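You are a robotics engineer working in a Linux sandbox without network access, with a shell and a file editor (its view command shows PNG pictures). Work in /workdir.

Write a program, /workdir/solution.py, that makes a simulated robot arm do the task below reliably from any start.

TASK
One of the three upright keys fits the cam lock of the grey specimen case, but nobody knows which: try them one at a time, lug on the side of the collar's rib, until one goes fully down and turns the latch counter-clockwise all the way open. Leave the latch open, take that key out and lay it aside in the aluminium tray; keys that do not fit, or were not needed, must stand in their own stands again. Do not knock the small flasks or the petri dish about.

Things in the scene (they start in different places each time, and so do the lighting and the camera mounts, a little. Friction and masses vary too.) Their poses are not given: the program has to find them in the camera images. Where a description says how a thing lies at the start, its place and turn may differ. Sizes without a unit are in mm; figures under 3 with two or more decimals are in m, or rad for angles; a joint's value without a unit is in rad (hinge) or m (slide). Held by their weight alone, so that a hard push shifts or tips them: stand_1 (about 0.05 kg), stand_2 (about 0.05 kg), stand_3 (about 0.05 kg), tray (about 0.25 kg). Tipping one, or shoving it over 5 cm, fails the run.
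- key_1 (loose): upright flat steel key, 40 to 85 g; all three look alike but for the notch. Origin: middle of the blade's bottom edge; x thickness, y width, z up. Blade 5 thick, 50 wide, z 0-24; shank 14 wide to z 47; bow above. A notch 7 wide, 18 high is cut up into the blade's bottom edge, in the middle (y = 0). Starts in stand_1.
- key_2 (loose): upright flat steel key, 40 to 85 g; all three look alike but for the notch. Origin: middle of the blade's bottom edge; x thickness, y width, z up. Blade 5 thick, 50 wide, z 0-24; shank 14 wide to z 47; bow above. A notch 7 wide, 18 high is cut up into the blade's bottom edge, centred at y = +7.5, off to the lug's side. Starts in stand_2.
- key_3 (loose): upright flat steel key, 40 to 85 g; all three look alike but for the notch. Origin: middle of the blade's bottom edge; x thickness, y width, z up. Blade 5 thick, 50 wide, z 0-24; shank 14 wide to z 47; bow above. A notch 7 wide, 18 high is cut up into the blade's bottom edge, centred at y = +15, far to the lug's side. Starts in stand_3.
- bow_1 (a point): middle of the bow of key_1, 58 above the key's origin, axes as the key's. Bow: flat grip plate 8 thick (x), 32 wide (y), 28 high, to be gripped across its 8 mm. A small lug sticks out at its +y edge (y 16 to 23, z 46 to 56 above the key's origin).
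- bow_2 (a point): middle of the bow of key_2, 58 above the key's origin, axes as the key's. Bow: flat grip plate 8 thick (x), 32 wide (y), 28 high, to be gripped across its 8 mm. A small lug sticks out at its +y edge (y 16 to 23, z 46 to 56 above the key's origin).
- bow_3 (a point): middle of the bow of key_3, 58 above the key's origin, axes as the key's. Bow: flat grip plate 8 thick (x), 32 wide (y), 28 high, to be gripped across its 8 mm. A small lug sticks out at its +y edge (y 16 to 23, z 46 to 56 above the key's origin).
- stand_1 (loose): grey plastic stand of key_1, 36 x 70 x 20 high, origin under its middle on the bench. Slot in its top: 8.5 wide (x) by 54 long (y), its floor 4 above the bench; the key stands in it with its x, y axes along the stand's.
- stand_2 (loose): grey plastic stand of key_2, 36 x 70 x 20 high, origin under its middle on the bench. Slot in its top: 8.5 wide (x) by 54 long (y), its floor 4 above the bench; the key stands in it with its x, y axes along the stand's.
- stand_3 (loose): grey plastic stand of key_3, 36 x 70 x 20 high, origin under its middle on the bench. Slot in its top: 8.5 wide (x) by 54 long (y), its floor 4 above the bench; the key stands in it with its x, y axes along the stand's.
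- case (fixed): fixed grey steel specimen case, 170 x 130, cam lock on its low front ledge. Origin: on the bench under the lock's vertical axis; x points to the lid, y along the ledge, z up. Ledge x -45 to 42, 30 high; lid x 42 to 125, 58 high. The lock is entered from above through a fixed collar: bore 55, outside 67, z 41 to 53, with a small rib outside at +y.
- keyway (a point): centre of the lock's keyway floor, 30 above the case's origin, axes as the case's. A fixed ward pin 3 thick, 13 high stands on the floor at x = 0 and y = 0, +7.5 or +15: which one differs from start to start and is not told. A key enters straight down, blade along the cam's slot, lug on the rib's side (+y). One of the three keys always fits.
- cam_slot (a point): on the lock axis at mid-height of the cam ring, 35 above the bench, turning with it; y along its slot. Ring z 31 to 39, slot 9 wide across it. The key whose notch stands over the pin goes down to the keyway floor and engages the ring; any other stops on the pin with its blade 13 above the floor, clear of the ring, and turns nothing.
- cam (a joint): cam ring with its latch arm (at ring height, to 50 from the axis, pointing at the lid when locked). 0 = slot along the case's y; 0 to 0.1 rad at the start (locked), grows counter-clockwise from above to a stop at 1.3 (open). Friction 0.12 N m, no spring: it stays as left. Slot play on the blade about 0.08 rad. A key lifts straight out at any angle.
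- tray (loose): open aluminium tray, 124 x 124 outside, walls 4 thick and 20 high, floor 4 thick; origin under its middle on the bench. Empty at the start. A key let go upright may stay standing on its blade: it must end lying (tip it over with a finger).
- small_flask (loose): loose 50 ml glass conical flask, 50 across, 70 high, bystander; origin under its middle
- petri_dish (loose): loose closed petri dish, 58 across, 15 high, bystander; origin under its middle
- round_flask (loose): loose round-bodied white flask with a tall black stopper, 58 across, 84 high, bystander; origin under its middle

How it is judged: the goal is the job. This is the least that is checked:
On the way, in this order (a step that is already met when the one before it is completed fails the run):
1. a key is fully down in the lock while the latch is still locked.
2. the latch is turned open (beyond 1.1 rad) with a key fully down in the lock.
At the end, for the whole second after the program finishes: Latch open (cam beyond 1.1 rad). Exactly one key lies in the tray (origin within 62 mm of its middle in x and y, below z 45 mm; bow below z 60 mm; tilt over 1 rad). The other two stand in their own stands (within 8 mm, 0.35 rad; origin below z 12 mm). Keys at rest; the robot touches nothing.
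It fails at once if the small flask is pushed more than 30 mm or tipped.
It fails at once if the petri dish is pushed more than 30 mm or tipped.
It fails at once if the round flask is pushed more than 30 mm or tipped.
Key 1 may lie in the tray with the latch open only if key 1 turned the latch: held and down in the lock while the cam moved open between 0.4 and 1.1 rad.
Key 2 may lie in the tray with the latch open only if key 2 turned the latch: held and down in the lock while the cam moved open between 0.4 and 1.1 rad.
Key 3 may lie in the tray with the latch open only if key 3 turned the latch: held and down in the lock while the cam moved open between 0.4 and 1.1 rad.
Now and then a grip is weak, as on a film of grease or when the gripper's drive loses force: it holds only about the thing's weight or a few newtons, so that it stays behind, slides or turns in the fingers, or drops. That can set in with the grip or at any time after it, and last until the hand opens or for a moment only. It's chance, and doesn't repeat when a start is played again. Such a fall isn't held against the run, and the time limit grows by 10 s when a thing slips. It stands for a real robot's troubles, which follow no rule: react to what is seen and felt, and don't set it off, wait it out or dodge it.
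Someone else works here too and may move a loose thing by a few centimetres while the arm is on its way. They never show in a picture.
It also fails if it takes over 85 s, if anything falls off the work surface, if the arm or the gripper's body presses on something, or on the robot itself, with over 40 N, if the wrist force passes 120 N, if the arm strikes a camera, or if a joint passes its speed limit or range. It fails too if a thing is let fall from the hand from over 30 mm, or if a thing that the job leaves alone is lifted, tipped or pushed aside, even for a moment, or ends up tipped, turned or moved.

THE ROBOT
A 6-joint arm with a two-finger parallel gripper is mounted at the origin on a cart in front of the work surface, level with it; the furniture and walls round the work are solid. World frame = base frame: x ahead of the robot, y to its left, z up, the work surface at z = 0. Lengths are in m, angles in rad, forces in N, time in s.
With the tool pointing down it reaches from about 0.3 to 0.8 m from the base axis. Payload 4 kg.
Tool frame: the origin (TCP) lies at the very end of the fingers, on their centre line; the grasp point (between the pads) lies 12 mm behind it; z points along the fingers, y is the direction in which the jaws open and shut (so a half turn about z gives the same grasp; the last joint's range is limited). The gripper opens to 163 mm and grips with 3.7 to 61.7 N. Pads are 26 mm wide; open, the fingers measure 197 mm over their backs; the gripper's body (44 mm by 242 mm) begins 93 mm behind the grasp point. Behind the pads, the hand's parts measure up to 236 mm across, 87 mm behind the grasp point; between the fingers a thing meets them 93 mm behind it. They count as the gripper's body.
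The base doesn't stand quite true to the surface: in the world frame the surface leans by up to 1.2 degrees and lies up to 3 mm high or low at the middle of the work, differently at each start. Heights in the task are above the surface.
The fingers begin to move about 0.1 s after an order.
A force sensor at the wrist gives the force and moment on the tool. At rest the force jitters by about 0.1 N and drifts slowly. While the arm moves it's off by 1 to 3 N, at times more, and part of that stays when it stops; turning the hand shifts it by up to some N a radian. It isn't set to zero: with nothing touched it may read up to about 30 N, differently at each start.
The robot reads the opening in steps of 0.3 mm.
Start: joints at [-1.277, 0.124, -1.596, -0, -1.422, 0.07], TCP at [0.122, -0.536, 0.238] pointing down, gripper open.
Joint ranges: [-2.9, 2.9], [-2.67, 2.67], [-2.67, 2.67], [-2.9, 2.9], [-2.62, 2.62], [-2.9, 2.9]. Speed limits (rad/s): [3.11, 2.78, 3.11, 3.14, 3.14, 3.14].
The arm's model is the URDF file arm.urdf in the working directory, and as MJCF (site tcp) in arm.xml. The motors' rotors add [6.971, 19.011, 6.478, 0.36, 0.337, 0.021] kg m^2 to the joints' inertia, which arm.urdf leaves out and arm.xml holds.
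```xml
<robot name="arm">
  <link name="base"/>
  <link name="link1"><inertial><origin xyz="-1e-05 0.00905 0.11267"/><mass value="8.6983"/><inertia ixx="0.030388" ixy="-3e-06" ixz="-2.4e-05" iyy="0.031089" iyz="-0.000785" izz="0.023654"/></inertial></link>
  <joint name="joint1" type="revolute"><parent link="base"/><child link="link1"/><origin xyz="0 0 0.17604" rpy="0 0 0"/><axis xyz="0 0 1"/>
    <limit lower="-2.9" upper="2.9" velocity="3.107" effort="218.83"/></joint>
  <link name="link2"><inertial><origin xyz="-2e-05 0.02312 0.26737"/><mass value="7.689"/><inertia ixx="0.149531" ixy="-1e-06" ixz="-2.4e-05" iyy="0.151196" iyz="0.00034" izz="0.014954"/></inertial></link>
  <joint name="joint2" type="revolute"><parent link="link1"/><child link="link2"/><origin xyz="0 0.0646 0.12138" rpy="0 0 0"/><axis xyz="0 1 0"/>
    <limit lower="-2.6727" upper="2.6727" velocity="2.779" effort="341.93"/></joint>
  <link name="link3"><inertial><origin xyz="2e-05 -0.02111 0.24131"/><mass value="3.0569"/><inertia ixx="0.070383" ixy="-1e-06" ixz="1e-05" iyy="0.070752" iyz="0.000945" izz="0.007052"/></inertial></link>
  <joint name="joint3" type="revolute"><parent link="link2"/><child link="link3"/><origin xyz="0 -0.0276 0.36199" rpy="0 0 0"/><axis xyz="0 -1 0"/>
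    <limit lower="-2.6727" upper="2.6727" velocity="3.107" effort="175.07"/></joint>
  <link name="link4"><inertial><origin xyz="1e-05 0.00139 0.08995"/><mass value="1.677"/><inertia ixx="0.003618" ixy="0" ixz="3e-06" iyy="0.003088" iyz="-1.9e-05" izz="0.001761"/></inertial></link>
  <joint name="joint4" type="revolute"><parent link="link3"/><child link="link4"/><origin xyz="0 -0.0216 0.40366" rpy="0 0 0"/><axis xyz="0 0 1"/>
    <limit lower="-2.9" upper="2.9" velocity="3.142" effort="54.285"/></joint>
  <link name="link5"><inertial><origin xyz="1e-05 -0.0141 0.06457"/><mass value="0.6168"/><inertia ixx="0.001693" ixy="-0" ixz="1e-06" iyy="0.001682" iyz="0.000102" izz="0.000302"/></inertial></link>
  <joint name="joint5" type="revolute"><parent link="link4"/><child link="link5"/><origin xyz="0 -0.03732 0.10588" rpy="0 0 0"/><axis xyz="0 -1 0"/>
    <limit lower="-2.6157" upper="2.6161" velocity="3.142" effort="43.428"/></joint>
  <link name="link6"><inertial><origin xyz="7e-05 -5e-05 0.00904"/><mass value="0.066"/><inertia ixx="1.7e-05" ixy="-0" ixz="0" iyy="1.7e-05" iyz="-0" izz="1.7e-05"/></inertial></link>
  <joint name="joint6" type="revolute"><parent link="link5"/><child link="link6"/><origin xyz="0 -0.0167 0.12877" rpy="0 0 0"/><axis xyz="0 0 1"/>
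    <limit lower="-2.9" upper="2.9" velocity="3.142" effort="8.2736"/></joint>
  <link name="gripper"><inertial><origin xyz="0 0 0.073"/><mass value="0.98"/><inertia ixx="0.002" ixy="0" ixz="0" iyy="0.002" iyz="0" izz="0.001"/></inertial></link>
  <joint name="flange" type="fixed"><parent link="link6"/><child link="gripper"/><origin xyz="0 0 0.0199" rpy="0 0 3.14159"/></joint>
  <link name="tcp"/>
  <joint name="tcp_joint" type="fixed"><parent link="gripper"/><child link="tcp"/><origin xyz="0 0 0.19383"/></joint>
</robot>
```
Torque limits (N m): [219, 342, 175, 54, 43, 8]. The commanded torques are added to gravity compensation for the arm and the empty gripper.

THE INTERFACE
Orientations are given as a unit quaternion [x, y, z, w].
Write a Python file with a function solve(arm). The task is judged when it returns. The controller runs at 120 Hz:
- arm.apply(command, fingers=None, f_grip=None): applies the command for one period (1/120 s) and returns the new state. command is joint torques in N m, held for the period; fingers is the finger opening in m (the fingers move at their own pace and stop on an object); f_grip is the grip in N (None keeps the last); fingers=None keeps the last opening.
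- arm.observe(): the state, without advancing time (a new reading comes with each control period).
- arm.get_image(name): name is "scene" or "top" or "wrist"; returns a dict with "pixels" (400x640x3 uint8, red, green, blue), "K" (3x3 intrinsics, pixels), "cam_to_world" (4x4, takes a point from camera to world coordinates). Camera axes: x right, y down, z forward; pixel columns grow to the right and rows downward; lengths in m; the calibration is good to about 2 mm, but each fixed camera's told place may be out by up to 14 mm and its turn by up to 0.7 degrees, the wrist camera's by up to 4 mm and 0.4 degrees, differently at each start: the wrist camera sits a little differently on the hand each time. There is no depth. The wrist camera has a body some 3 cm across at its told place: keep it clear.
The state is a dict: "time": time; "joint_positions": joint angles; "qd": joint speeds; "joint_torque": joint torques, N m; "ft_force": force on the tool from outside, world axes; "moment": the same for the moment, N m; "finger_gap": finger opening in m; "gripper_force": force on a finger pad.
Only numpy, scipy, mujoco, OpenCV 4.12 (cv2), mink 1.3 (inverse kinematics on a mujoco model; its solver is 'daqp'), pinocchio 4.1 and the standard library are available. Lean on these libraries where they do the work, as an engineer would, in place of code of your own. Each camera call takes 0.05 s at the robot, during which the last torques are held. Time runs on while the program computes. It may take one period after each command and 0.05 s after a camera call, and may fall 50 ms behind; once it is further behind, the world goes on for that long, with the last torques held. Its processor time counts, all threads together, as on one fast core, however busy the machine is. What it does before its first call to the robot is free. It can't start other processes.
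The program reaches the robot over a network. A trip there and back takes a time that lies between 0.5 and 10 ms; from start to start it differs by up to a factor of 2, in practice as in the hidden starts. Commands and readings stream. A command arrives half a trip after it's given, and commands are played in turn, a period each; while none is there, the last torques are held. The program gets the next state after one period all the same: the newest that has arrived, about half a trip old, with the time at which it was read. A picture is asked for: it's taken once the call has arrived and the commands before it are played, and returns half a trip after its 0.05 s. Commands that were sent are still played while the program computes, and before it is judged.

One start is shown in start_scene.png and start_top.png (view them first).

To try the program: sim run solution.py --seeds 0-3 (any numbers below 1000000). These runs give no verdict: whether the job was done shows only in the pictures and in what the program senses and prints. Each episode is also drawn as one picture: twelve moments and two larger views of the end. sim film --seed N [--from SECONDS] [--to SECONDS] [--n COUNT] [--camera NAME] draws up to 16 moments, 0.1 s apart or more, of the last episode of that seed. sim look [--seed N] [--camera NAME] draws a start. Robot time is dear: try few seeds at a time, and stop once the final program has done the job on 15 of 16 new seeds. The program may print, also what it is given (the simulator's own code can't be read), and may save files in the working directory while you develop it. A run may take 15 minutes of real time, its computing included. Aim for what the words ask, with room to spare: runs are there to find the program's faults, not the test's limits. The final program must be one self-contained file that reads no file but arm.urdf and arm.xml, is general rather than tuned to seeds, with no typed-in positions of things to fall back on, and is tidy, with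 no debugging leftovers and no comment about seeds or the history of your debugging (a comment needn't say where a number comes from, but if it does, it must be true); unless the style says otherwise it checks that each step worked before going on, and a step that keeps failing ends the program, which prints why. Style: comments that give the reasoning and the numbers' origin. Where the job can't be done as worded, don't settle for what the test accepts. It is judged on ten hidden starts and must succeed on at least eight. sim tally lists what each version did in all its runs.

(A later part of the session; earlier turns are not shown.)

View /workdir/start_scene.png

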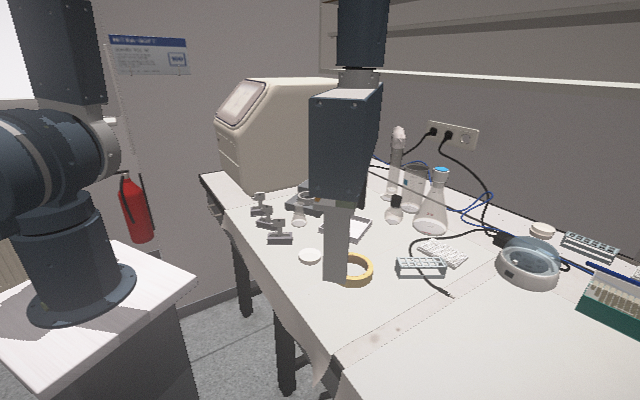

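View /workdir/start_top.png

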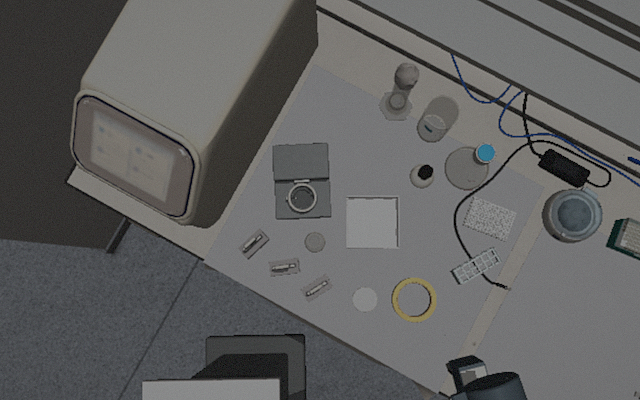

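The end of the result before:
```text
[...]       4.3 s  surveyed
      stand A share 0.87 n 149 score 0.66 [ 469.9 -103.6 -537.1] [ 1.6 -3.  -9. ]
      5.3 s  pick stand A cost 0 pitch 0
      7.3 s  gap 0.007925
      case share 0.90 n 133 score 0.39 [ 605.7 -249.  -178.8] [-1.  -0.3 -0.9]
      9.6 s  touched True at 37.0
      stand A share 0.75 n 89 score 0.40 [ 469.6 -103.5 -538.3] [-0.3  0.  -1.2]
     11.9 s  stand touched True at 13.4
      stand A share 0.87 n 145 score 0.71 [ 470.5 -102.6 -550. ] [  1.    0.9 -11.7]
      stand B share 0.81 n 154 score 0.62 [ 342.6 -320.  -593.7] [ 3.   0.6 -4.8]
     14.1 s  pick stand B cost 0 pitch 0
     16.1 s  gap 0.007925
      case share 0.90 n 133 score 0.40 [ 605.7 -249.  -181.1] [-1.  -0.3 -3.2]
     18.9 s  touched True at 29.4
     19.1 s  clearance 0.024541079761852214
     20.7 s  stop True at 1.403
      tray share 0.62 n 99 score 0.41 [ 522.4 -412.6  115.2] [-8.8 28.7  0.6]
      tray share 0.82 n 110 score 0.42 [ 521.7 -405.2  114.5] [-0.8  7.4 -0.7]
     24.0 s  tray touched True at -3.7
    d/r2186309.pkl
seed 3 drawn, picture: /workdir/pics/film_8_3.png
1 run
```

View /workdir/pics/film_8_3.png

```bash
cd /workdir; cat > show.py <<'E'
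import pickle,cv2,numpy as np,sys
P,L=pickle.load(open(sys.argv[1],'rb'))
a,b=float(sys.argv[2]),float(sys.argv[3]); full=len(sys.argv)>4
out=[]
for p in P[1:]:
    if a<=p['time']<=b:
        im=p['pixels'][...,::-1].copy() if full else cv2.resize(p['pixels'][120:330,250:360,::-1],None,fx=2.9,fy=2.9,interpolation=cv2.INTER_CUBIC)
        if not full: im=np.uint8(255*(im/255.)**.6)
        cv2.putText(im,f"{p['time']:.1f}",(5,20),0,.7,(0,0,255),2);out.append(im)
n=3 if full else 6
while len(out)%n: out.append(out[0]*0)
cv2.imwrite('m.png',np.vstack([np.hstack(out[i:i+n]) for i in range(0,len(out),n)]))
E
cat > lg.py <<'E'
import pickle,numpy as np,sys
P,L=pickle.load(open(sys.argv[1],'rb'))
np.set_printoptions(precision=2,suppress=True,linewidth=220)
for l in L[(L[:,0]>=float(sys.argv[2]))&(L[:,0]<=float(sys.argv[3]))][::int(sys.argv[4])]: print(f'{l[0]:.2f}',(l[1:4]*1e3).round(1),f'{l[4]:.3f}',l[5:8].round(1),l[8:11],f'gap {l[11]*1e3:.1f} {l[12]:.1f}',(l[13:19]*1e3).round(1))
E
python show.py d/r2186309.pkl 5 30; python lg.py d/r2186309.pkl 8.5 9.5 3;  python lg.py d/r2186309.pkl 11.2 12 4; python lg.py d/r2186309.pkl 17.6 21 6
```

View /workdir/m.png

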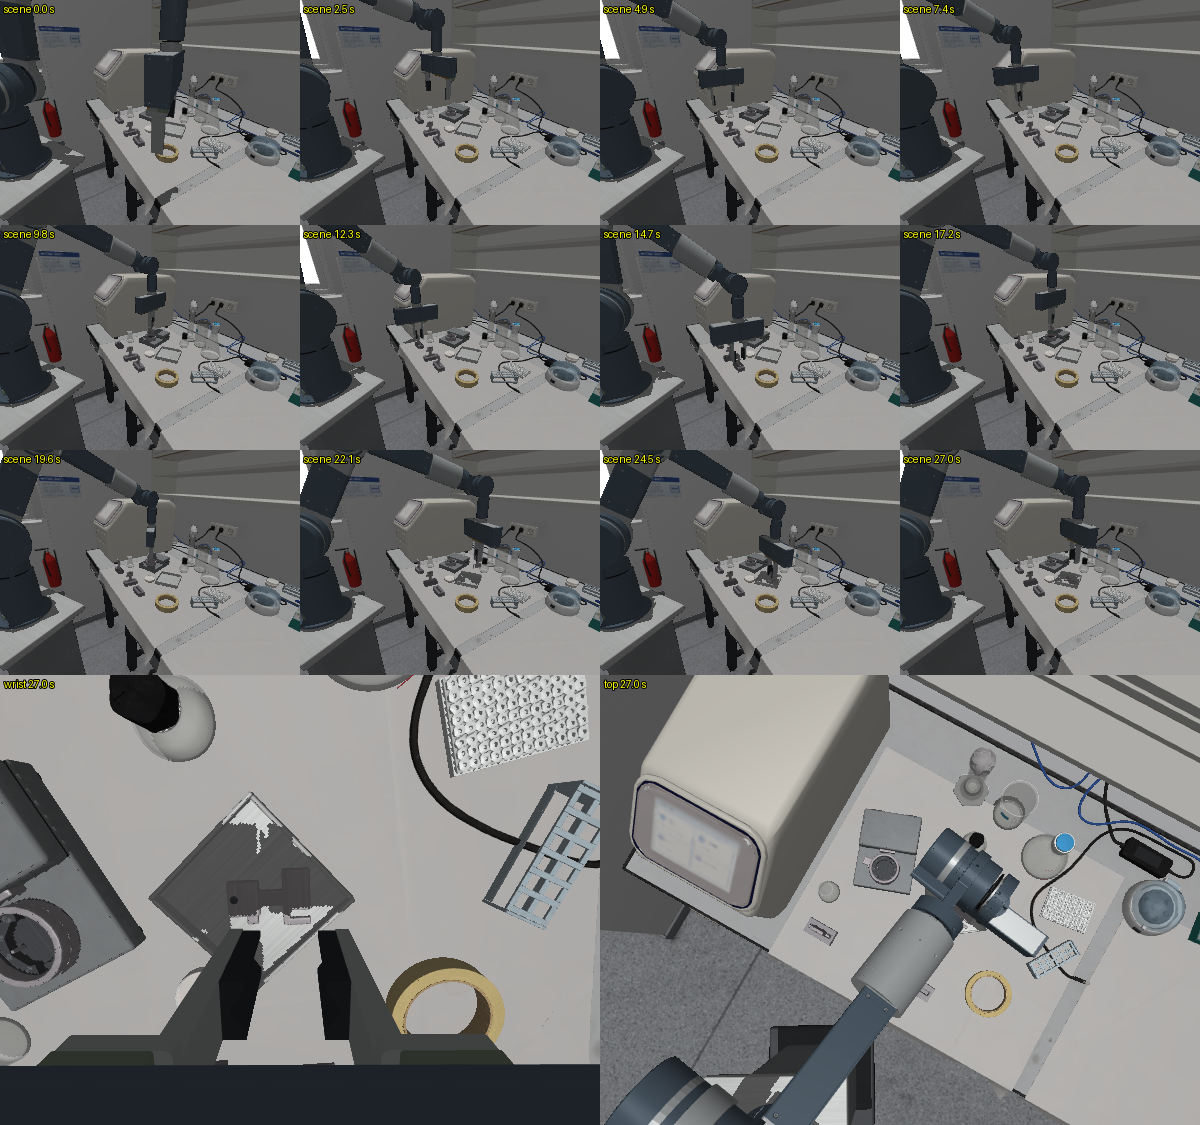

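```text
8.50 [ 604.1 -249.6   99.7] -1.701 [ 2.9 -0.4  0.3] [-0.01 -0.04  0.  ] gap 7.9 8.9 [ 0.3  0.6 -1.1  1.4 -1.2  2.7]
8.53 [ 604.1 -249.6   99.6] -1.701 [ 3.1 -0.3 -0.2] [-0.01 -0.04  0.02] gap 7.9 8.9 [ 0.3  0.7 -0.9  1.4 -1.1  2.7]
8.55 [ 604.1 -249.6   99.4] -1.701 [ 2.7 -0.3 -0.5] [ 0.01 -0.01  0.02] gap 7.9 8.9 [ 0.3  0.6 -0.7  1.4 -1.1  2.7]
8.57 [ 604.1 -249.7   99.1] -1.701 [ 3.3 -0.3  0.3] [-0.01 -0.03  0.03] gap 7.9 8.9 [ 0.2  0.7 -0.6  1.5 -1.   2.7]
8.60 [ 604.1 -249.7   98.5] -1.701 [ 2.9 -0.  -0.1] [-0.01  0.02  0.02] gap 7.9 8.9 [ 0.2  0.7 -0.3  1.5 -1.   2.7]
8.62 [ 604.1 -249.7   97.9] -1.701 [ 3.  -0.1  0.1] [-0.01 -0.02  0.02] gap 7.9 8.9 [ 0.2  0.7 -0.2  1.5 -1.   2.7]
8.65 [ 604.1 -249.7   97.2] -1.701 [3.1 0.2 0.2] [ 0.   -0.03  0.02] gap 7.9 8.9 [ 0.2  0.7 -0.1  1.5 -0.9  2.7]
8.68 [ 604.1 -249.7   96.5] -1.701 [ 2.9 -0.  -0.2] [-0.    0.    0.01] gap 7.9 8.9 [ 0.2  0.7  0.   1.5 -0.9  2.5]
8.70 [ 604.2 -249.7   95.8] -1.701 [ 2.8 -0.1 -0.2] [-0.   -0.04  0.02] gap 7.9 8.9 [ 0.2  0.7  0.   1.6 -0.8  2. ]
8.72 [ 604.2 -249.7   95.2] -1.700 [ 3.2 -0.1 -0.7] [ 0.01 -0.01  0.02] gap 7.9 8.9 [ 0.2  0.7  0.   1.6 -0.8  1.9]
8.75 [ 604.2 -249.7   94.6] -1.700 [ 2.7 -0.  -0.5] [-0.   -0.01  0.02] gap 7.9 8.9 [ 0.2  0.7 -0.   1.6 -0.8  1.9]
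8.78 [ 604.2 -249.7   94. ] -1.701 [ 2.5  0.2 -0.3] [ 0.01 -0.01  0.02] gap 7.9 8.9 [ 0.2  0.7 -0.   1.6 -0.7  1.9]
8.80 [ 604.2 -249.7   93.4] -1.701 [ 2.5 -0.  -0.3] [-0.   -0.    0.02] gap 7.9 8.9 [ 0.2  0.7 -0.   1.6 -0.7  1.9]
8.82 [ 604.2 -249.7   92.8] -1.701 [ 2.2 -0.1 -0.5] [ 0.01 -0.02  0.02] gap 7.9 8.9 [ 0.2  0.7 -0.1  1.6 -0.7  1.9]
8.85 [ 604.3 -249.7   92.2] -1.701 [ 2.6 -0.2 -0.3] [-0.02 -0.03  0.01] gap 7.9 8.9 [ 0.2  0.8 -0.1  1.6 -0.7  1.9]
8.88 [ 604.3 -249.7   91.5] -1.701 [ 2.5 -0.6 -0.4] [ 0.   -0.02  0.03] gap 7.9 8.9 [ 0.2  0.8 -0.1  1.6 -0.7  2. ]
8.90 [ 604.3 -249.7   90.9] -1.701 [ 3.  -0.6 -0.7] [-0.   -0.01  0.01] gap 7.9 8.9 [ 0.2  0.8 -0.1  1.6 -0.7  2. ]
8.93 [ 604.3 -249.7   90.3] -1.701 [ 3.1 -0.6 -0.3] [-0.03 -0.03 -0.  ] gap 7.9 8.9 [ 0.2  0.8 -0.1  1.6 -0.7  2. ]
8.95 [ 604.3 -249.7   89.7] -1.701 [ 2.9 -0.3 -0.1] [ 0.01 -0.02  0.02] gap 7.9 8.9 [ 0.2  0.8 -0.1  1.7 -0.7  2. ]
8.97 [ 604.3 -249.7   89. ] -1.701 [ 3.8 -0.6 -0.2] [-0.01 -0.    0.02] gap 7.9 8.9 [ 0.2  0.8 -0.1  1.7 -0.6  2. ]
9.00 [ 604.3 -249.8   88.4] -1.701 [ 3.5 -0.7 -0.4] [-0.01 -0.02  0.01] gap 7.9 8.9 [ 0.3  0.8 -0.1  1.7 -0.7  2. ]
9.03 [ 604.3 -249.8   87.8] -1.701 [ 3.5  0.  -0.3] [-0.01 -0.01  0.02] gap 7.9 8.9 [ 0.3  0.8 -0.1  1.7 -0.7  2. ]
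9.05 [ 604.3 -249.8   87.2] -1.701 [ 3.   0.5 -0.7] [-0.   -0.03  0.02] gap 7.9 8.9 [ 0.3  0.8 -0.1  1.7 -0.7  2. ]
9.07 [ 604.3 -249.8   86.5] -1.701 [ 3.2  0.4 -0.4] [ 0.01 -0.01  0.02] gap 7.9 8.9 [ 0.3  0.8 -0.1  1.7 -0.7  2. ]
9.10 [ 604.4 -249.8   85.9] -1.701 [ 3.6  0.1 -0.4] [ 0.02 -0.01  0.  ] gap 7.9 8.9 [ 0.3  0.8 -0.1  1.7 -0.7  2. ]
9.12 [ 604.4 -249.8   85.3] -1.701 [ 3.1 -0.7 -0.6] [-0.01 -0.02  0.04] gap 7.9 8.9 [ 0.3  0.8 -0.1  1.7 -0.7  2.1]
9.15 [ 604.4 -249.7   84.6] -1.701 [ 3.4 -0.4 -0.2] [ 0.   -0.03  0.01] gap 7.9 8.9 [ 0.3  0.8 -0.1  1.5 -0.6  2.1]
9.18 [ 604.4 -249.7   84. ] -1.700 [ 3.1 -0.4  0.3] [ 0.01 -0.02  0.04] gap 7.9 8.9 [ 0.2  0.7 -0.1  1.3 -0.5  1.9]
9.20 [ 604.5 -249.7   83.4] -1.700 [ 2.8 -0.5  0.9] [-0.05 -0.01  0.02] gap 7.9 8.9 [ 0.2  0.7 -0.1  1.3 -0.4  1.5]
9.22 [ 604.5 -249.7   82.8] -1.700 [ 2.8 -0.3  0.6] [-0.06 -0.    0.02] gap 7.9 8.9 [ 0.2  0.7 -0.1  1.3 -0.4  1.5]
9.25 [ 604.6 -249.7   82.2] -1.700 [ 2.4 -0.3  1.3] [-0.06 -0.01  0.03] gap 7.9 8.9 [ 0.2  0.7 -0.1  1.4 -0.3  1.4]
9.28 [ 604.6 -249.6   81.6] -1.700 [ 2.2 -0.9  0.8] [-0.07 -0.01  0.04] gap 7.9 8.9 [ 0.1  0.7 -0.2  1.4 -0.3  1.4]
9.30 [ 604.6 -249.6   81. ] -1.700 [ 2.5 -0.9  1.6] [-0.06 -0.02  0.  ] gap 7.9 8.9 [ 0.1  0.7 -0.2  1.4 -0.3  1.4]
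9.32 [ 604.6 -249.6   80.3] -1.700 [ 2.3 -1.2  1. ] [-0.08 -0.02  0.01] gap 7.9 8.9 [ 0.1  0.7 -0.2  1.4 -0.3  1.4]
9.35 [ 604.6 -249.6   79.7] -1.700 [ 2.3 -0.5  1.1] [-0.07  0.    0.02] gap 7.9 8.9 [ 0.1  0.7 -0.2  1.4 -0.3  1.4]
9.38 [ 604.7 -249.6   79.1] -1.700 [ 2.1 -0.3  1.1] [-0.07 -0.    0.03] gap 7.9 8.9 [ 0.1  0.7 -0.2  1.4 -0.3  1.4]
9.40 [ 604.7 -249.7   78.6] -1.700 [ 1.2 -1.7 10.4] [-0.16  0.2   0.03] gap 7.9 45.0 [ 0.1  0.8 -0.3  1.5 -0.2  1.4]
9.43 [ 604.7 -249.7   78.6] -1.700 [0.8 0.1 2.8] [0.07 0.21 0.02] gap 7.9 45.0 [-0. -0. -0. -0.  0. -0.]
9.45 [ 604.8 -249.7   78.6] -1.700 [ 2.7 -1.3  5.4] [-0.09 -0.06  0.02] gap 7.9 45.0 [-0.1  0.  -0.1  0.   0.2  0. ]
9.47 [ 604.8 -249.7   78.6] -1.700 [ 3.2 -1.   4.8] [-0.11 -0.15  0.02] gap 7.9 45.0 [-0.1 -0.  -0.1  0.   0.2 -0. ]
9.50 [ 604.8 -249.7   78.6] -1.700 [ 3.2 -1.1  5.1] [-0.1  -0.16  0.02] gap 7.9 45.0 [-0.1  0.  -0.1  0.   0.2 -0. ]
11.20 [ 467.6 -103.3   70.2] -2.106 [ 3.2  1.2 -2.1] [-0.01 -0.01  0.02] gap 7.9 45.0 [ 0.2 -0.4 -0.4 -1.2  0.1 -2.5]
11.23 [ 467.9 -103.4   67. ] -2.106 [ 2.4 -0.1 -1.2] [ 0.   -0.02  0.01] gap 7.9 45.0 [ 0.1 -0.4 -0.6 -1.1  0.2 -2.5]
11.27 [ 468.  -103.4   65.8] -2.107 [ 2.5 -0.4 -1.9] [-0.02 -0.01  0.01] gap 7.9 45.0 [-0.1 -0.3 -0.8 -1.1  0.3 -2.1]
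11.30 [ 468.1 -103.4   65.7] -2.107 [ 2.9 -0.5 -0.4] [-0.02 -0.02 -0.01] gap 7.9 45.0 [-0.2 -0.3 -0.8 -1.1  0.4 -1.7]
11.33 [ 468.  -103.4   65.4] -2.107 [ 2.7 -0.3 -0.5] [-0.01 -0.01  0.03] gap 7.9 45.0 [-0.1 -0.3 -0.6 -1.1  0.1 -1.7]
11.37 [ 468.  -103.4   65. ] -2.107 [ 3.2 -0.   0.4] [ 0.01 -0.02 -0.  ] gap 7.9 45.0 [-0.  -0.3 -0.3 -1.2 -0.2 -1.7]
11.40 [ 468.  -103.4   64.4] -2.107 [ 2.9 -0.1 -0.7] [0.   0.   0.01] gap 7.9 45.0 [-0.  -0.3 -0.  -1.2 -0.1 -1.7]
11.43 [ 468.  -103.4   63.5] -2.107 [ 2.9 -0.2  0.1] [-0.01 -0.01  0.02] gap 7.9 45.0 [-0.1 -0.3  0.1 -1.1  0.1 -1.7]
11.47 [ 468.1 -103.4   62.6] -2.107 [ 2.1 -0.3 -0.8] [-0.01 -0.01  0.03] gap 7.9 45.0 [-0.1 -0.3  0.3 -1.1  0.2 -1.6]
11.50 [ 468.2 -103.4   61.8] -2.107 [ 2.7 -0.2 -0.5] [-0.01 -0.02  0.02] gap 7.9 45.0 [-0.1 -0.3  0.2 -1.1  0.4 -1.6]
11.53 [ 468.2 -103.4   61. ] -2.107 [ 2.4 -0.  -0.2] [-0.   -0.02  0.01] gap 7.9 45.0 [-0.1 -0.3  0.2 -1.   0.4 -1.6]
11.57 [ 468.2 -103.4   60.2] -2.107 [ 2.4  0.  -0. ] [-0.01 -0.01  0.02] gap 7.9 45.0 [-0.1 -0.3  0.2 -1.   0.4 -1.6]
11.60 [ 468.2 -103.4   59.4] -2.107 [ 2.9 -0.6 -0.4] [ 0.02 -0.02  0.02] gap 7.9 45.0 [-0.1 -0.3  0.1 -1.   0.4 -1.6]
11.63 [ 468.2 -103.5   58.6] -2.107 [ 2.9 -0.7 -0.1] [ 0.   -0.03  0.02] gap 7.9 45.0 [-0.1 -0.3  0.1 -1.   0.4 -1.6]
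11.67 [ 468.2 -103.5   57.7] -2.107 [ 3.1 -0.5 -0.5] [-0.01 -0.01  0.04] gap 7.9 45.0 [-0.1 -0.3  0.1 -1.   0.4 -1.5]
11.70 [ 468.2 -103.5   56.9] -2.107 [ 2.8 -0.4 -0.1] [-0.01 -0.03  0.  ] gap 7.9 45.0 [-0.1 -0.3  0.1 -1.   0.4 -1.5]
11.73 [ 468.2 -103.5   56.1] -2.107 [ 3.1 -0.  -0.7] [-0.01 -0.01  0.02] gap 7.9 45.0 [-0.1 -0.3  0.1 -1.   0.3 -1.5]
11.77 [ 468.2 -103.5   55.3] -2.107 [ 2.7 -0.7 -0.5] [-0.   -0.02  0.02] gap 7.9 45.0 [-0.1 -0.2  0.1 -1.   0.3 -1.5]
11.80 [ 468.2 -103.5   54.4] -2.107 [ 2.3 -0.3 -0.7] [-0.02 -0.03  0.01] gap 7.9 45.0 [-0.1 -0.2  0.1 -1.   0.3 -1.5]
11.83 [ 468.3 -103.4   53.6] -2.108 [ 2.9 -0.5 -0.8] [ 0.01 -0.02  0.03] gap 7.9 45.0 [-0.  -0.3  0.1 -1.   0.3 -1.2]
11.87 [ 468.3 -103.4   52.7] -2.108 [ 3.5 -0.2  0.2] [0.01 0.01 0.02] gap 7.9 45.0 [-0.  -0.3  0.1 -1.   0.2 -0.8]
11.90 [ 468.3 -103.5   52.1] -2.108 [ 4.5 -1.3  4.8] [-0.02 -0.2   0.03] gap 7.9 45.0 [ 0.  -0.   0.1 -0.  -0.1  0. ]
11.93 [ 468.4 -103.5   52.2] -2.108 [ 5.  -0.8  0.5] [-0.05 -0.16  0.03] gap 7.9 45.0 [-0.1  0.  -0.   0.   0.2  0. ]
11.97 [ 468.3 -103.4   52.1] -2.108 [ 2.5 -0.5 -1. ] [-0.02  0.03  0.02] gap 7.9 45.0 [ 0.1 -0.   0.1 -0.  -0.1  0. ]
12.00 [ 468.3 -103.4   52.2] -2.108 [ 3.3 -0.3 -0.2] [-0.02 -0.02  0.01] gap 7.9 45.0 [-0.  -0.   0.  -0.   0.1  0. ]
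17.60 [ 604.4 -248.7   97.8] -1.701 [ 2.9  0.3 -0.2] [-0.01 -0.04  0.03] gap 7.9 45.0 [-0.1 -0.3 -0.1 -1.4  0.2  2.5]
17.65 [ 604.4 -248.7   96.3] -1.701 [ 3.2 -0.5 -0.9] [-0.01 -0.    0.02] gap 7.9 45.0 [-0.  -0.3  0.2 -1.4  0.2  2.5]
17.70 [ 604.5 -248.7   95.1] -1.701 [ 3.8  0.2 -0.1] [-0.   -0.01  0.01] gap 7.9 45.0 [-0.1 -0.2  0.2 -1.4  0.3  2.5]
17.75 [ 604.5 -248.7   93.9] -1.701 [ 3.4 -0.5 -0.4] [-0.01 -0.05  0.02] gap 7.9 45.0 [-0.1 -0.3  0.1 -1.3  0.4  2.5]
17.80 [ 604.6 -248.7   92.6] -1.701 [3.1 0.1 0. ] [ 0.02 -0.01  0.02] gap 7.9 45.0 [-0.1 -0.3  0.1 -1.3  0.4  2.4]
17.85 [ 604.6 -248.7   91.4] -1.701 [ 2.3  0.7 -0.2] [-0.01 -0.04  0.02] gap 7.9 45.0 [-0.1 -0.3  0.1 -1.3  0.4  2.4]
17.90 [ 604.6 -248.7   90.1] -1.701 [ 2.2 -0.3 -0.8] [-0.02 -0.02  0.01] gap 7.9 45.0 [-0.1 -0.3  0.1 -1.3  0.4  2.4]
17.95 [ 604.6 -248.7   88.9] -1.701 [ 2.5 -0.1 -0.6] [ 0.01 -0.03  0.03] gap 7.9 45.0 [-0.1 -0.3  0.1 -1.3  0.4  2.4]
18.00 [ 604.7 -248.7   87.6] -1.701 [ 3.4 -0.2 -0.3] [-0.01 -0.01  0.03] gap 7.9 45.0 [-0.1 -0.3  0.1 -1.2  0.4  2.4]
18.05 [ 604.7 -248.7   86.4] -1.701 [ 2.6 -0.3 -0.5] [-0.01 -0.01  0.02] gap 7.9 45.0 [-0.1 -0.3  0.1 -1.2  0.4  2.4]
18.10 [ 604.7 -248.7   85.1] -1.701 [ 1.9 -0.2 -0.5] [-0.01 -0.    0.02] gap 7.9 45.0 [-0.1 -0.3  0.1 -1.2  0.4  2.4]
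18.15 [ 604.8 -248.7   83.9] -1.701 [ 3.3 -1.1 -0.2] [-0.02 -0.02  0.01] gap 7.9 45.0 [-0.1 -0.3  0.1 -1.2  0.4  2.4]
18.20 [ 604.8 -248.7   82.6] -1.701 [ 3.2 -0.8 -0.4] [-0.02 -0.02  0.02] gap 7.9 45.0 [-0.1 -0.3  0.1 -1.2  0.4  2.4]
18.25 [ 604.8 -248.7   81.4] -1.701 [ 3.6  0.  -0.6] [-0.   -0.02  0.02] gap 7.9 45.0 [-0.1 -0.3  0.  -1.2  0.4  2.4]
18.30 [ 604.8 -248.7   80.1] -1.701 [ 3.3  0.6 -0.1] [-0.02 -0.02  0.03] gap 7.9 45.0 [-0.1 -0.3  0.1 -1.2  0.4  2.4]
18.35 [ 604.8 -248.6   78.9] -1.701 [ 2.5  0.5 -0.3] [-0.    0.13  0.02] gap 7.9 44.9 [ 0.  -0.3  0.1 -1.3  0.1  2.5]
18.40 [ 604.7 -248.6   77.6] -1.701 [ 2.3 -0.1 -0.4] [0.01 0.01 0.02] gap 7.9 44.9 [ 0.1 -0.4  0.1 -1.4 -0.2  2.4]
18.45 [ 604.8 -248.6   76.3] -1.701 [ 2.5  0.4 -0.4] [0.02 0.08 0.01] gap 7.9 44.9 [ 0.1 -0.3  0.1 -1.3 -0.1  2.4]
18.50 [ 604.8 -248.6   75.1] -1.701 [ 3.1  0.  -0.2] [0.01 0.09 0.02] gap 7.9 44.9 [ 0.1 -0.3  0.1 -1.3 -0.1  2.5]
18.55 [ 604.8 -248.6   73.8] -1.701 [ 3.1  0.3 -0.7] [0.01 0.09 0.02] gap 7.9 44.9 [ 0.1 -0.3  0.1 -1.3 -0.1  2.5]
18.60 [ 604.8 -248.6   72.6] -1.701 [ 2.7  0.4 -0.5] [0.03 0.12 0.02] gap 7.9 44.9 [ 0.1 -0.3  0.1 -1.3 -0.2  2.5]
18.65 [ 604.8 -248.6   71.3] -1.701 [ 2.3  0.3 -0.3] [0.01 0.11 0.02] gap 7.9 44.9 [ 0.1 -0.3  0.1 -1.3 -0.2  2.5]
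18.70 [ 604.9 -248.6   71.1] -1.701 [1.3 0.6 2.2] [ 0.1   0.33 -0.01] gap 7.9 44.9 [-0.1  0.  -0.1  0.   0.2  0. ]
18.75 [ 604.9 -248.6   71.1] -1.701 [1.3 0.2 2.6] [ 0.09  0.34 -0.01] gap 7.9 44.9 [-0.1  0.  -0.1  0.   0.2  0. ]
18.80 [ 604.9 -248.6   71.1] -1.701 [1.1 0.4 2.9] [ 0.09  0.35 -0.02] gap 7.9 44.9 [-0.   0.  -0.1  0.   0.2  0. ]
18.91 [ 604.9 -248.6   71.1] -1.701 [1.6 0.3 2.2] [ 0.07  0.35 -0.01] gap 7.9 44.9 [-0.  -0.   0.1 -0.1  0.1  0.3]
18.96 [ 604.9 -248.6   71.2] -1.701 [ 1.3  0.5 -0.7] [ 0.08  0.44 -0.02] gap 7.9 44.9 [-0.  -0.2  0.4 -0.6  0.2  1.4]
19.01 [ 604.9 -248.6   71.4] -1.701 [ 1.1  0.2 -0.8] [ 0.07  0.4  -0.02] gap 7.9 44.9 [ 0.  -0.3  0.5 -1.1  0.2  2.1]
19.06 [ 604.9 -248.6   71.4] -1.701 [ 1.1 -0.  -0.7] [ 0.08  0.43 -0.03] gap 7.9 44.9 [ 0.  -0.3  0.6 -1.2  0.2  2.2]
19.11 [ 604.9 -248.6   71.4] -1.698 [ 0.2  0.2 -0.8] [ 0.08  0.62 -0.04] gap 7.9 44.9 [ 0.1 -0.3  0.6 -1.1  0.2  0.7]
19.16 [ 604.8 -248.6   71.4] -1.688 [-0.5 -0.2 -1.4] [-0.06  0.9  -0.07] gap 7.9 44.9 [ 0.2 -0.3  0.6 -1.2 -0.1 -2. ]
19.21 [ 604.6 -248.5   71.4] -1.672 [-1.6 -0.5 -0.9] [-0.06  1.3  -0.08] gap 7.9 44.9 [ 0.4 -0.4  0.6 -1.4 -0.7 -2.7]
19.26 [ 604.4 -248.5   71.4] -1.647 [-2.7 -0.6 -0.1] [-0.08  1.41 -0.1 ] gap 7.9 44.9 [ 0.6 -0.5  0.6 -1.6 -1.2 -1.7]
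19.31 [ 604.3 -248.5   71.4] -1.610 [-2.4 -0.1 -1.5] [ 0.17  1.48 -0.11] gap 7.9 44.9 [ 0.6 -0.4  0.6 -1.5 -1.4 -0.9]
19.36 [ 604.3 -248.5   71.5] -1.561 [-3.7 -0.9 -1.1] [ 0.2   1.54 -0.09] gap 7.9 44.9 [ 0.6 -0.4  0.6 -1.5 -1.5 -0.4]
19.41 [ 604.3 -248.5   71.5] -1.499 [-3.6 -0.2 -1.5] [ 0.24  1.63 -0.13] gap 7.9 44.9 [ 0.6 -0.4  0.5 -1.5 -1.5 -0.2]
19.46 [ 604.3 -248.5   71.6] -1.428 [-4.3  0.6 -1.1] [ 0.21  1.72 -0.12] gap 7.9 44.9 [ 0.6 -0.4  0.5 -1.6 -1.6 -0.2]
19.51 [ 604.3 -248.5   71.6] -1.347 [-2.9 -1.  -1.5] [ 0.09  1.76 -0.13] gap 7.9 44.9 [ 0.6 -0.4  0.5 -1.5 -1.6 -0.3]
19.56 [ 604.3 -248.6   71.6] -1.260 [-2.3  0.7 -0.8] [-0.09  1.75 -0.13] gap 7.9 44.9 [ 0.7 -0.3  0.4 -1.1 -1.7 -0.5]
19.61 [ 604.3 -248.8   71.7] -1.168 [-3.9 -0.3  0. ] [-0.25  1.74 -0.14] gap 7.9 44.9 [ 0.7 -0.2  0.4 -0.7 -1.8 -0.7]
19.66 [ 604.3 -248.8   71.7] -1.075 [-3.8 -1.3  0.7] [-0.39  1.7  -0.14] gap 7.9 44.9 [ 0.7 -0.1  0.3 -0.6 -1.7 -0.7]
19.71 [ 604.3 -248.9   71.7] -0.982 [-3.5 -2.6 -0.6] [-0.53  1.65 -0.13] gap 7.9 44.9 [ 0.7 -0.   0.3 -0.4 -1.8 -0.7]
19.76 [ 604.3 -249.    71.8] -0.892 [-2.5 -3.4  0.5] [-0.67  1.55 -0.12] gap 7.9 44.9 [ 0.7  0.   0.3 -0.2 -1.8 -0.5]
19.81 [ 604.3 -249.    71.8] -0.809 [-0.3 -5.4  0.9] [-0.79  1.44 -0.13] gap 7.9 44.9 [ 0.7  0.1  0.3 -0.1 -1.7 -0.1]
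19.86 [ 604.3 -249.    71.8] -0.733 [-2.1 -3.8 -0.6] [-0.88  1.37 -0.13] gap 7.9 44.9 [ 0.7  0.1  0.2 -0.1 -1.7  0.3]
19.91 [ 604.3 -249.    71.8] -0.667 [-3.7 -3.6 -0.2] [-0.91  1.28 -0.13] gap 7.9 44.9 [ 0.7  0.1  0.2 -0.  -1.7  0.8]
19.96 [ 604.3 -249.    71.8] -0.611 [-3.9 -4.3  0.1] [-0.96  1.14 -0.13] gap 7.9 44.9 [ 0.6  0.1  0.2 -0.  -1.7  1.2]
20.01 [ 604.3 -249.    71.8] -0.568 [-2.2 -3.3 -0.6] [-1.    1.05 -0.14] gap 7.9 44.9 [ 0.6  0.1  0.2 -0.1 -1.6  1.7]
20.06 [ 604.3 -249.    71.8] -0.536 [-1.8 -3.4 -0.8] [-0.97  1.   -0.12] gap 7.9 44.9 [ 0.6  0.1  0.2 -0.1 -1.6  2. ]
20.11 [ 604.3 -249.    71.8] -0.516 [-1.7 -4.3 -1.5] [-0.95  0.98 -0.12] gap 7.9 44.9 [ 0.6  0.1  0.2 -0.1 -1.6  2.2]
20.16 [ 604.3 -249.    71.8] -0.505 [-1.5 -3.9 -1.1] [-0.95  0.9  -0.12] gap 7.9 44.9 [ 0.6  0.1  0.2 -0.1 -1.6  2.2]
20.21 [ 604.3 -249.    71.8] -0.501 [-1.3 -3.7 -0.6] [-0.93  0.88 -0.12] gap 7.9 44.9 [ 0.6  0.1  0.2 -0.  -1.6  2.1]
20.26 [ 604.3 -249.    71.8] -0.500 [-1.3 -3.9 -0.6] [-0.94  0.92 -0.12] gap 7.9 44.9 [ 0.6  0.1  0.2 -0.1 -1.6  2.2]
20.31 [ 604.3 -249.    71.8] -0.487 [-2.3 -3.4 -1.1] [-1.    0.93 -0.16] gap 7.9 44.9 [ 0.6  0.1  0.2 -0.  -1.6  0.9]
20.36 [ 604.3 -249.    71.8] -0.463 [-1.9 -3.6 -0.7] [-1.01  0.95 -0.13] gap 7.9 44.9 [ 0.6  0.1  0.2  0.  -1.6 -0.7]
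20.41 [ 604.3 -249.    71.8] -0.437 [-1.5 -4.6 -0.8] [-1.04  0.87 -0.13] gap 7.9 44.9 [ 0.6  0.1  0.2  0.  -1.6 -1.1]
20.46 [ 604.3 -249.    71.8] -0.412 [-0.9 -4.5 -0.7] [-1.01  0.88 -0.14] gap 7.9 44.9 [ 0.6  0.1  0.2  0.  -1.6 -0.9]
20.51 [ 604.4 -249.    71.9] -0.388 [-1.5 -4.1  0.6] [-1.    0.8  -0.14] gap 7.9 44.9 [ 0.6  0.1  0.2  0.  -1.6 -0.7]
20.56 [ 604.4 -249.    71.9] -0.363 [ 0.  -3.8 -0.3] [-0.96  0.73 -0.13] gap 7.9 44.9 [ 0.6  0.1  0.2  0.  -1.6 -0.5]
20.61 [ 604.4 -249.    71.9] -0.345 [-0.4 -2.8  0.1] [-0.8   0.8  -0.54] gap 7.9 45.0 [ 0.6  0.1  0.2 -0.2 -1.6  6.9]
20.66 [ 604.3 -249.    71.8] -0.340 [-0.9 -3.3 -0.6] [-0.69  0.79 -0.57] gap 7.9 45.0 [ 0.   0.   0.  -0.  -0.   1.6]
20.71 [ 604.4 -249.    71.8] -0.346 [-0.5 -3.5 -0.6] [-0.86  0.74 -0.5 ] gap 7.9 45.0 [-0.   0.   0.  -0.1 -0.   6.8]
20.76 [ 604.4 -249.    71.9] -0.346 [-0.7 -3.5 -0.7] [-0.86  0.73 -0.47] gap 7.9 45.0 [-0.   0.   0.  -0.1 -0.   6.9]
20.87 [ 604.4 -249.    71.9] -0.355 [-0.5 -3.9 -0.7] [-0.97  0.7  -0.25] gap 7.9 44.9 [ 0.   0.   0.  -0.3 -0.  14.7]
20.92 [ 604.4 -249.    71.9] -0.364 [ 0.  -3.1  0.2] [-0.84  0.61 -0.1 ] gap 7.9 44.9 [ 0.1  0.   0.  -0.1 -0.3  7.6]
20.97 [ 604.5 -249.    71.9] -0.388 [ 2.5  0.6 -0.9] [ 0.01 -0.01  0.01] gap 7.9 45.0 [ 0.2  0.1  0.1  0.1 -0.6 -0.1]
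```

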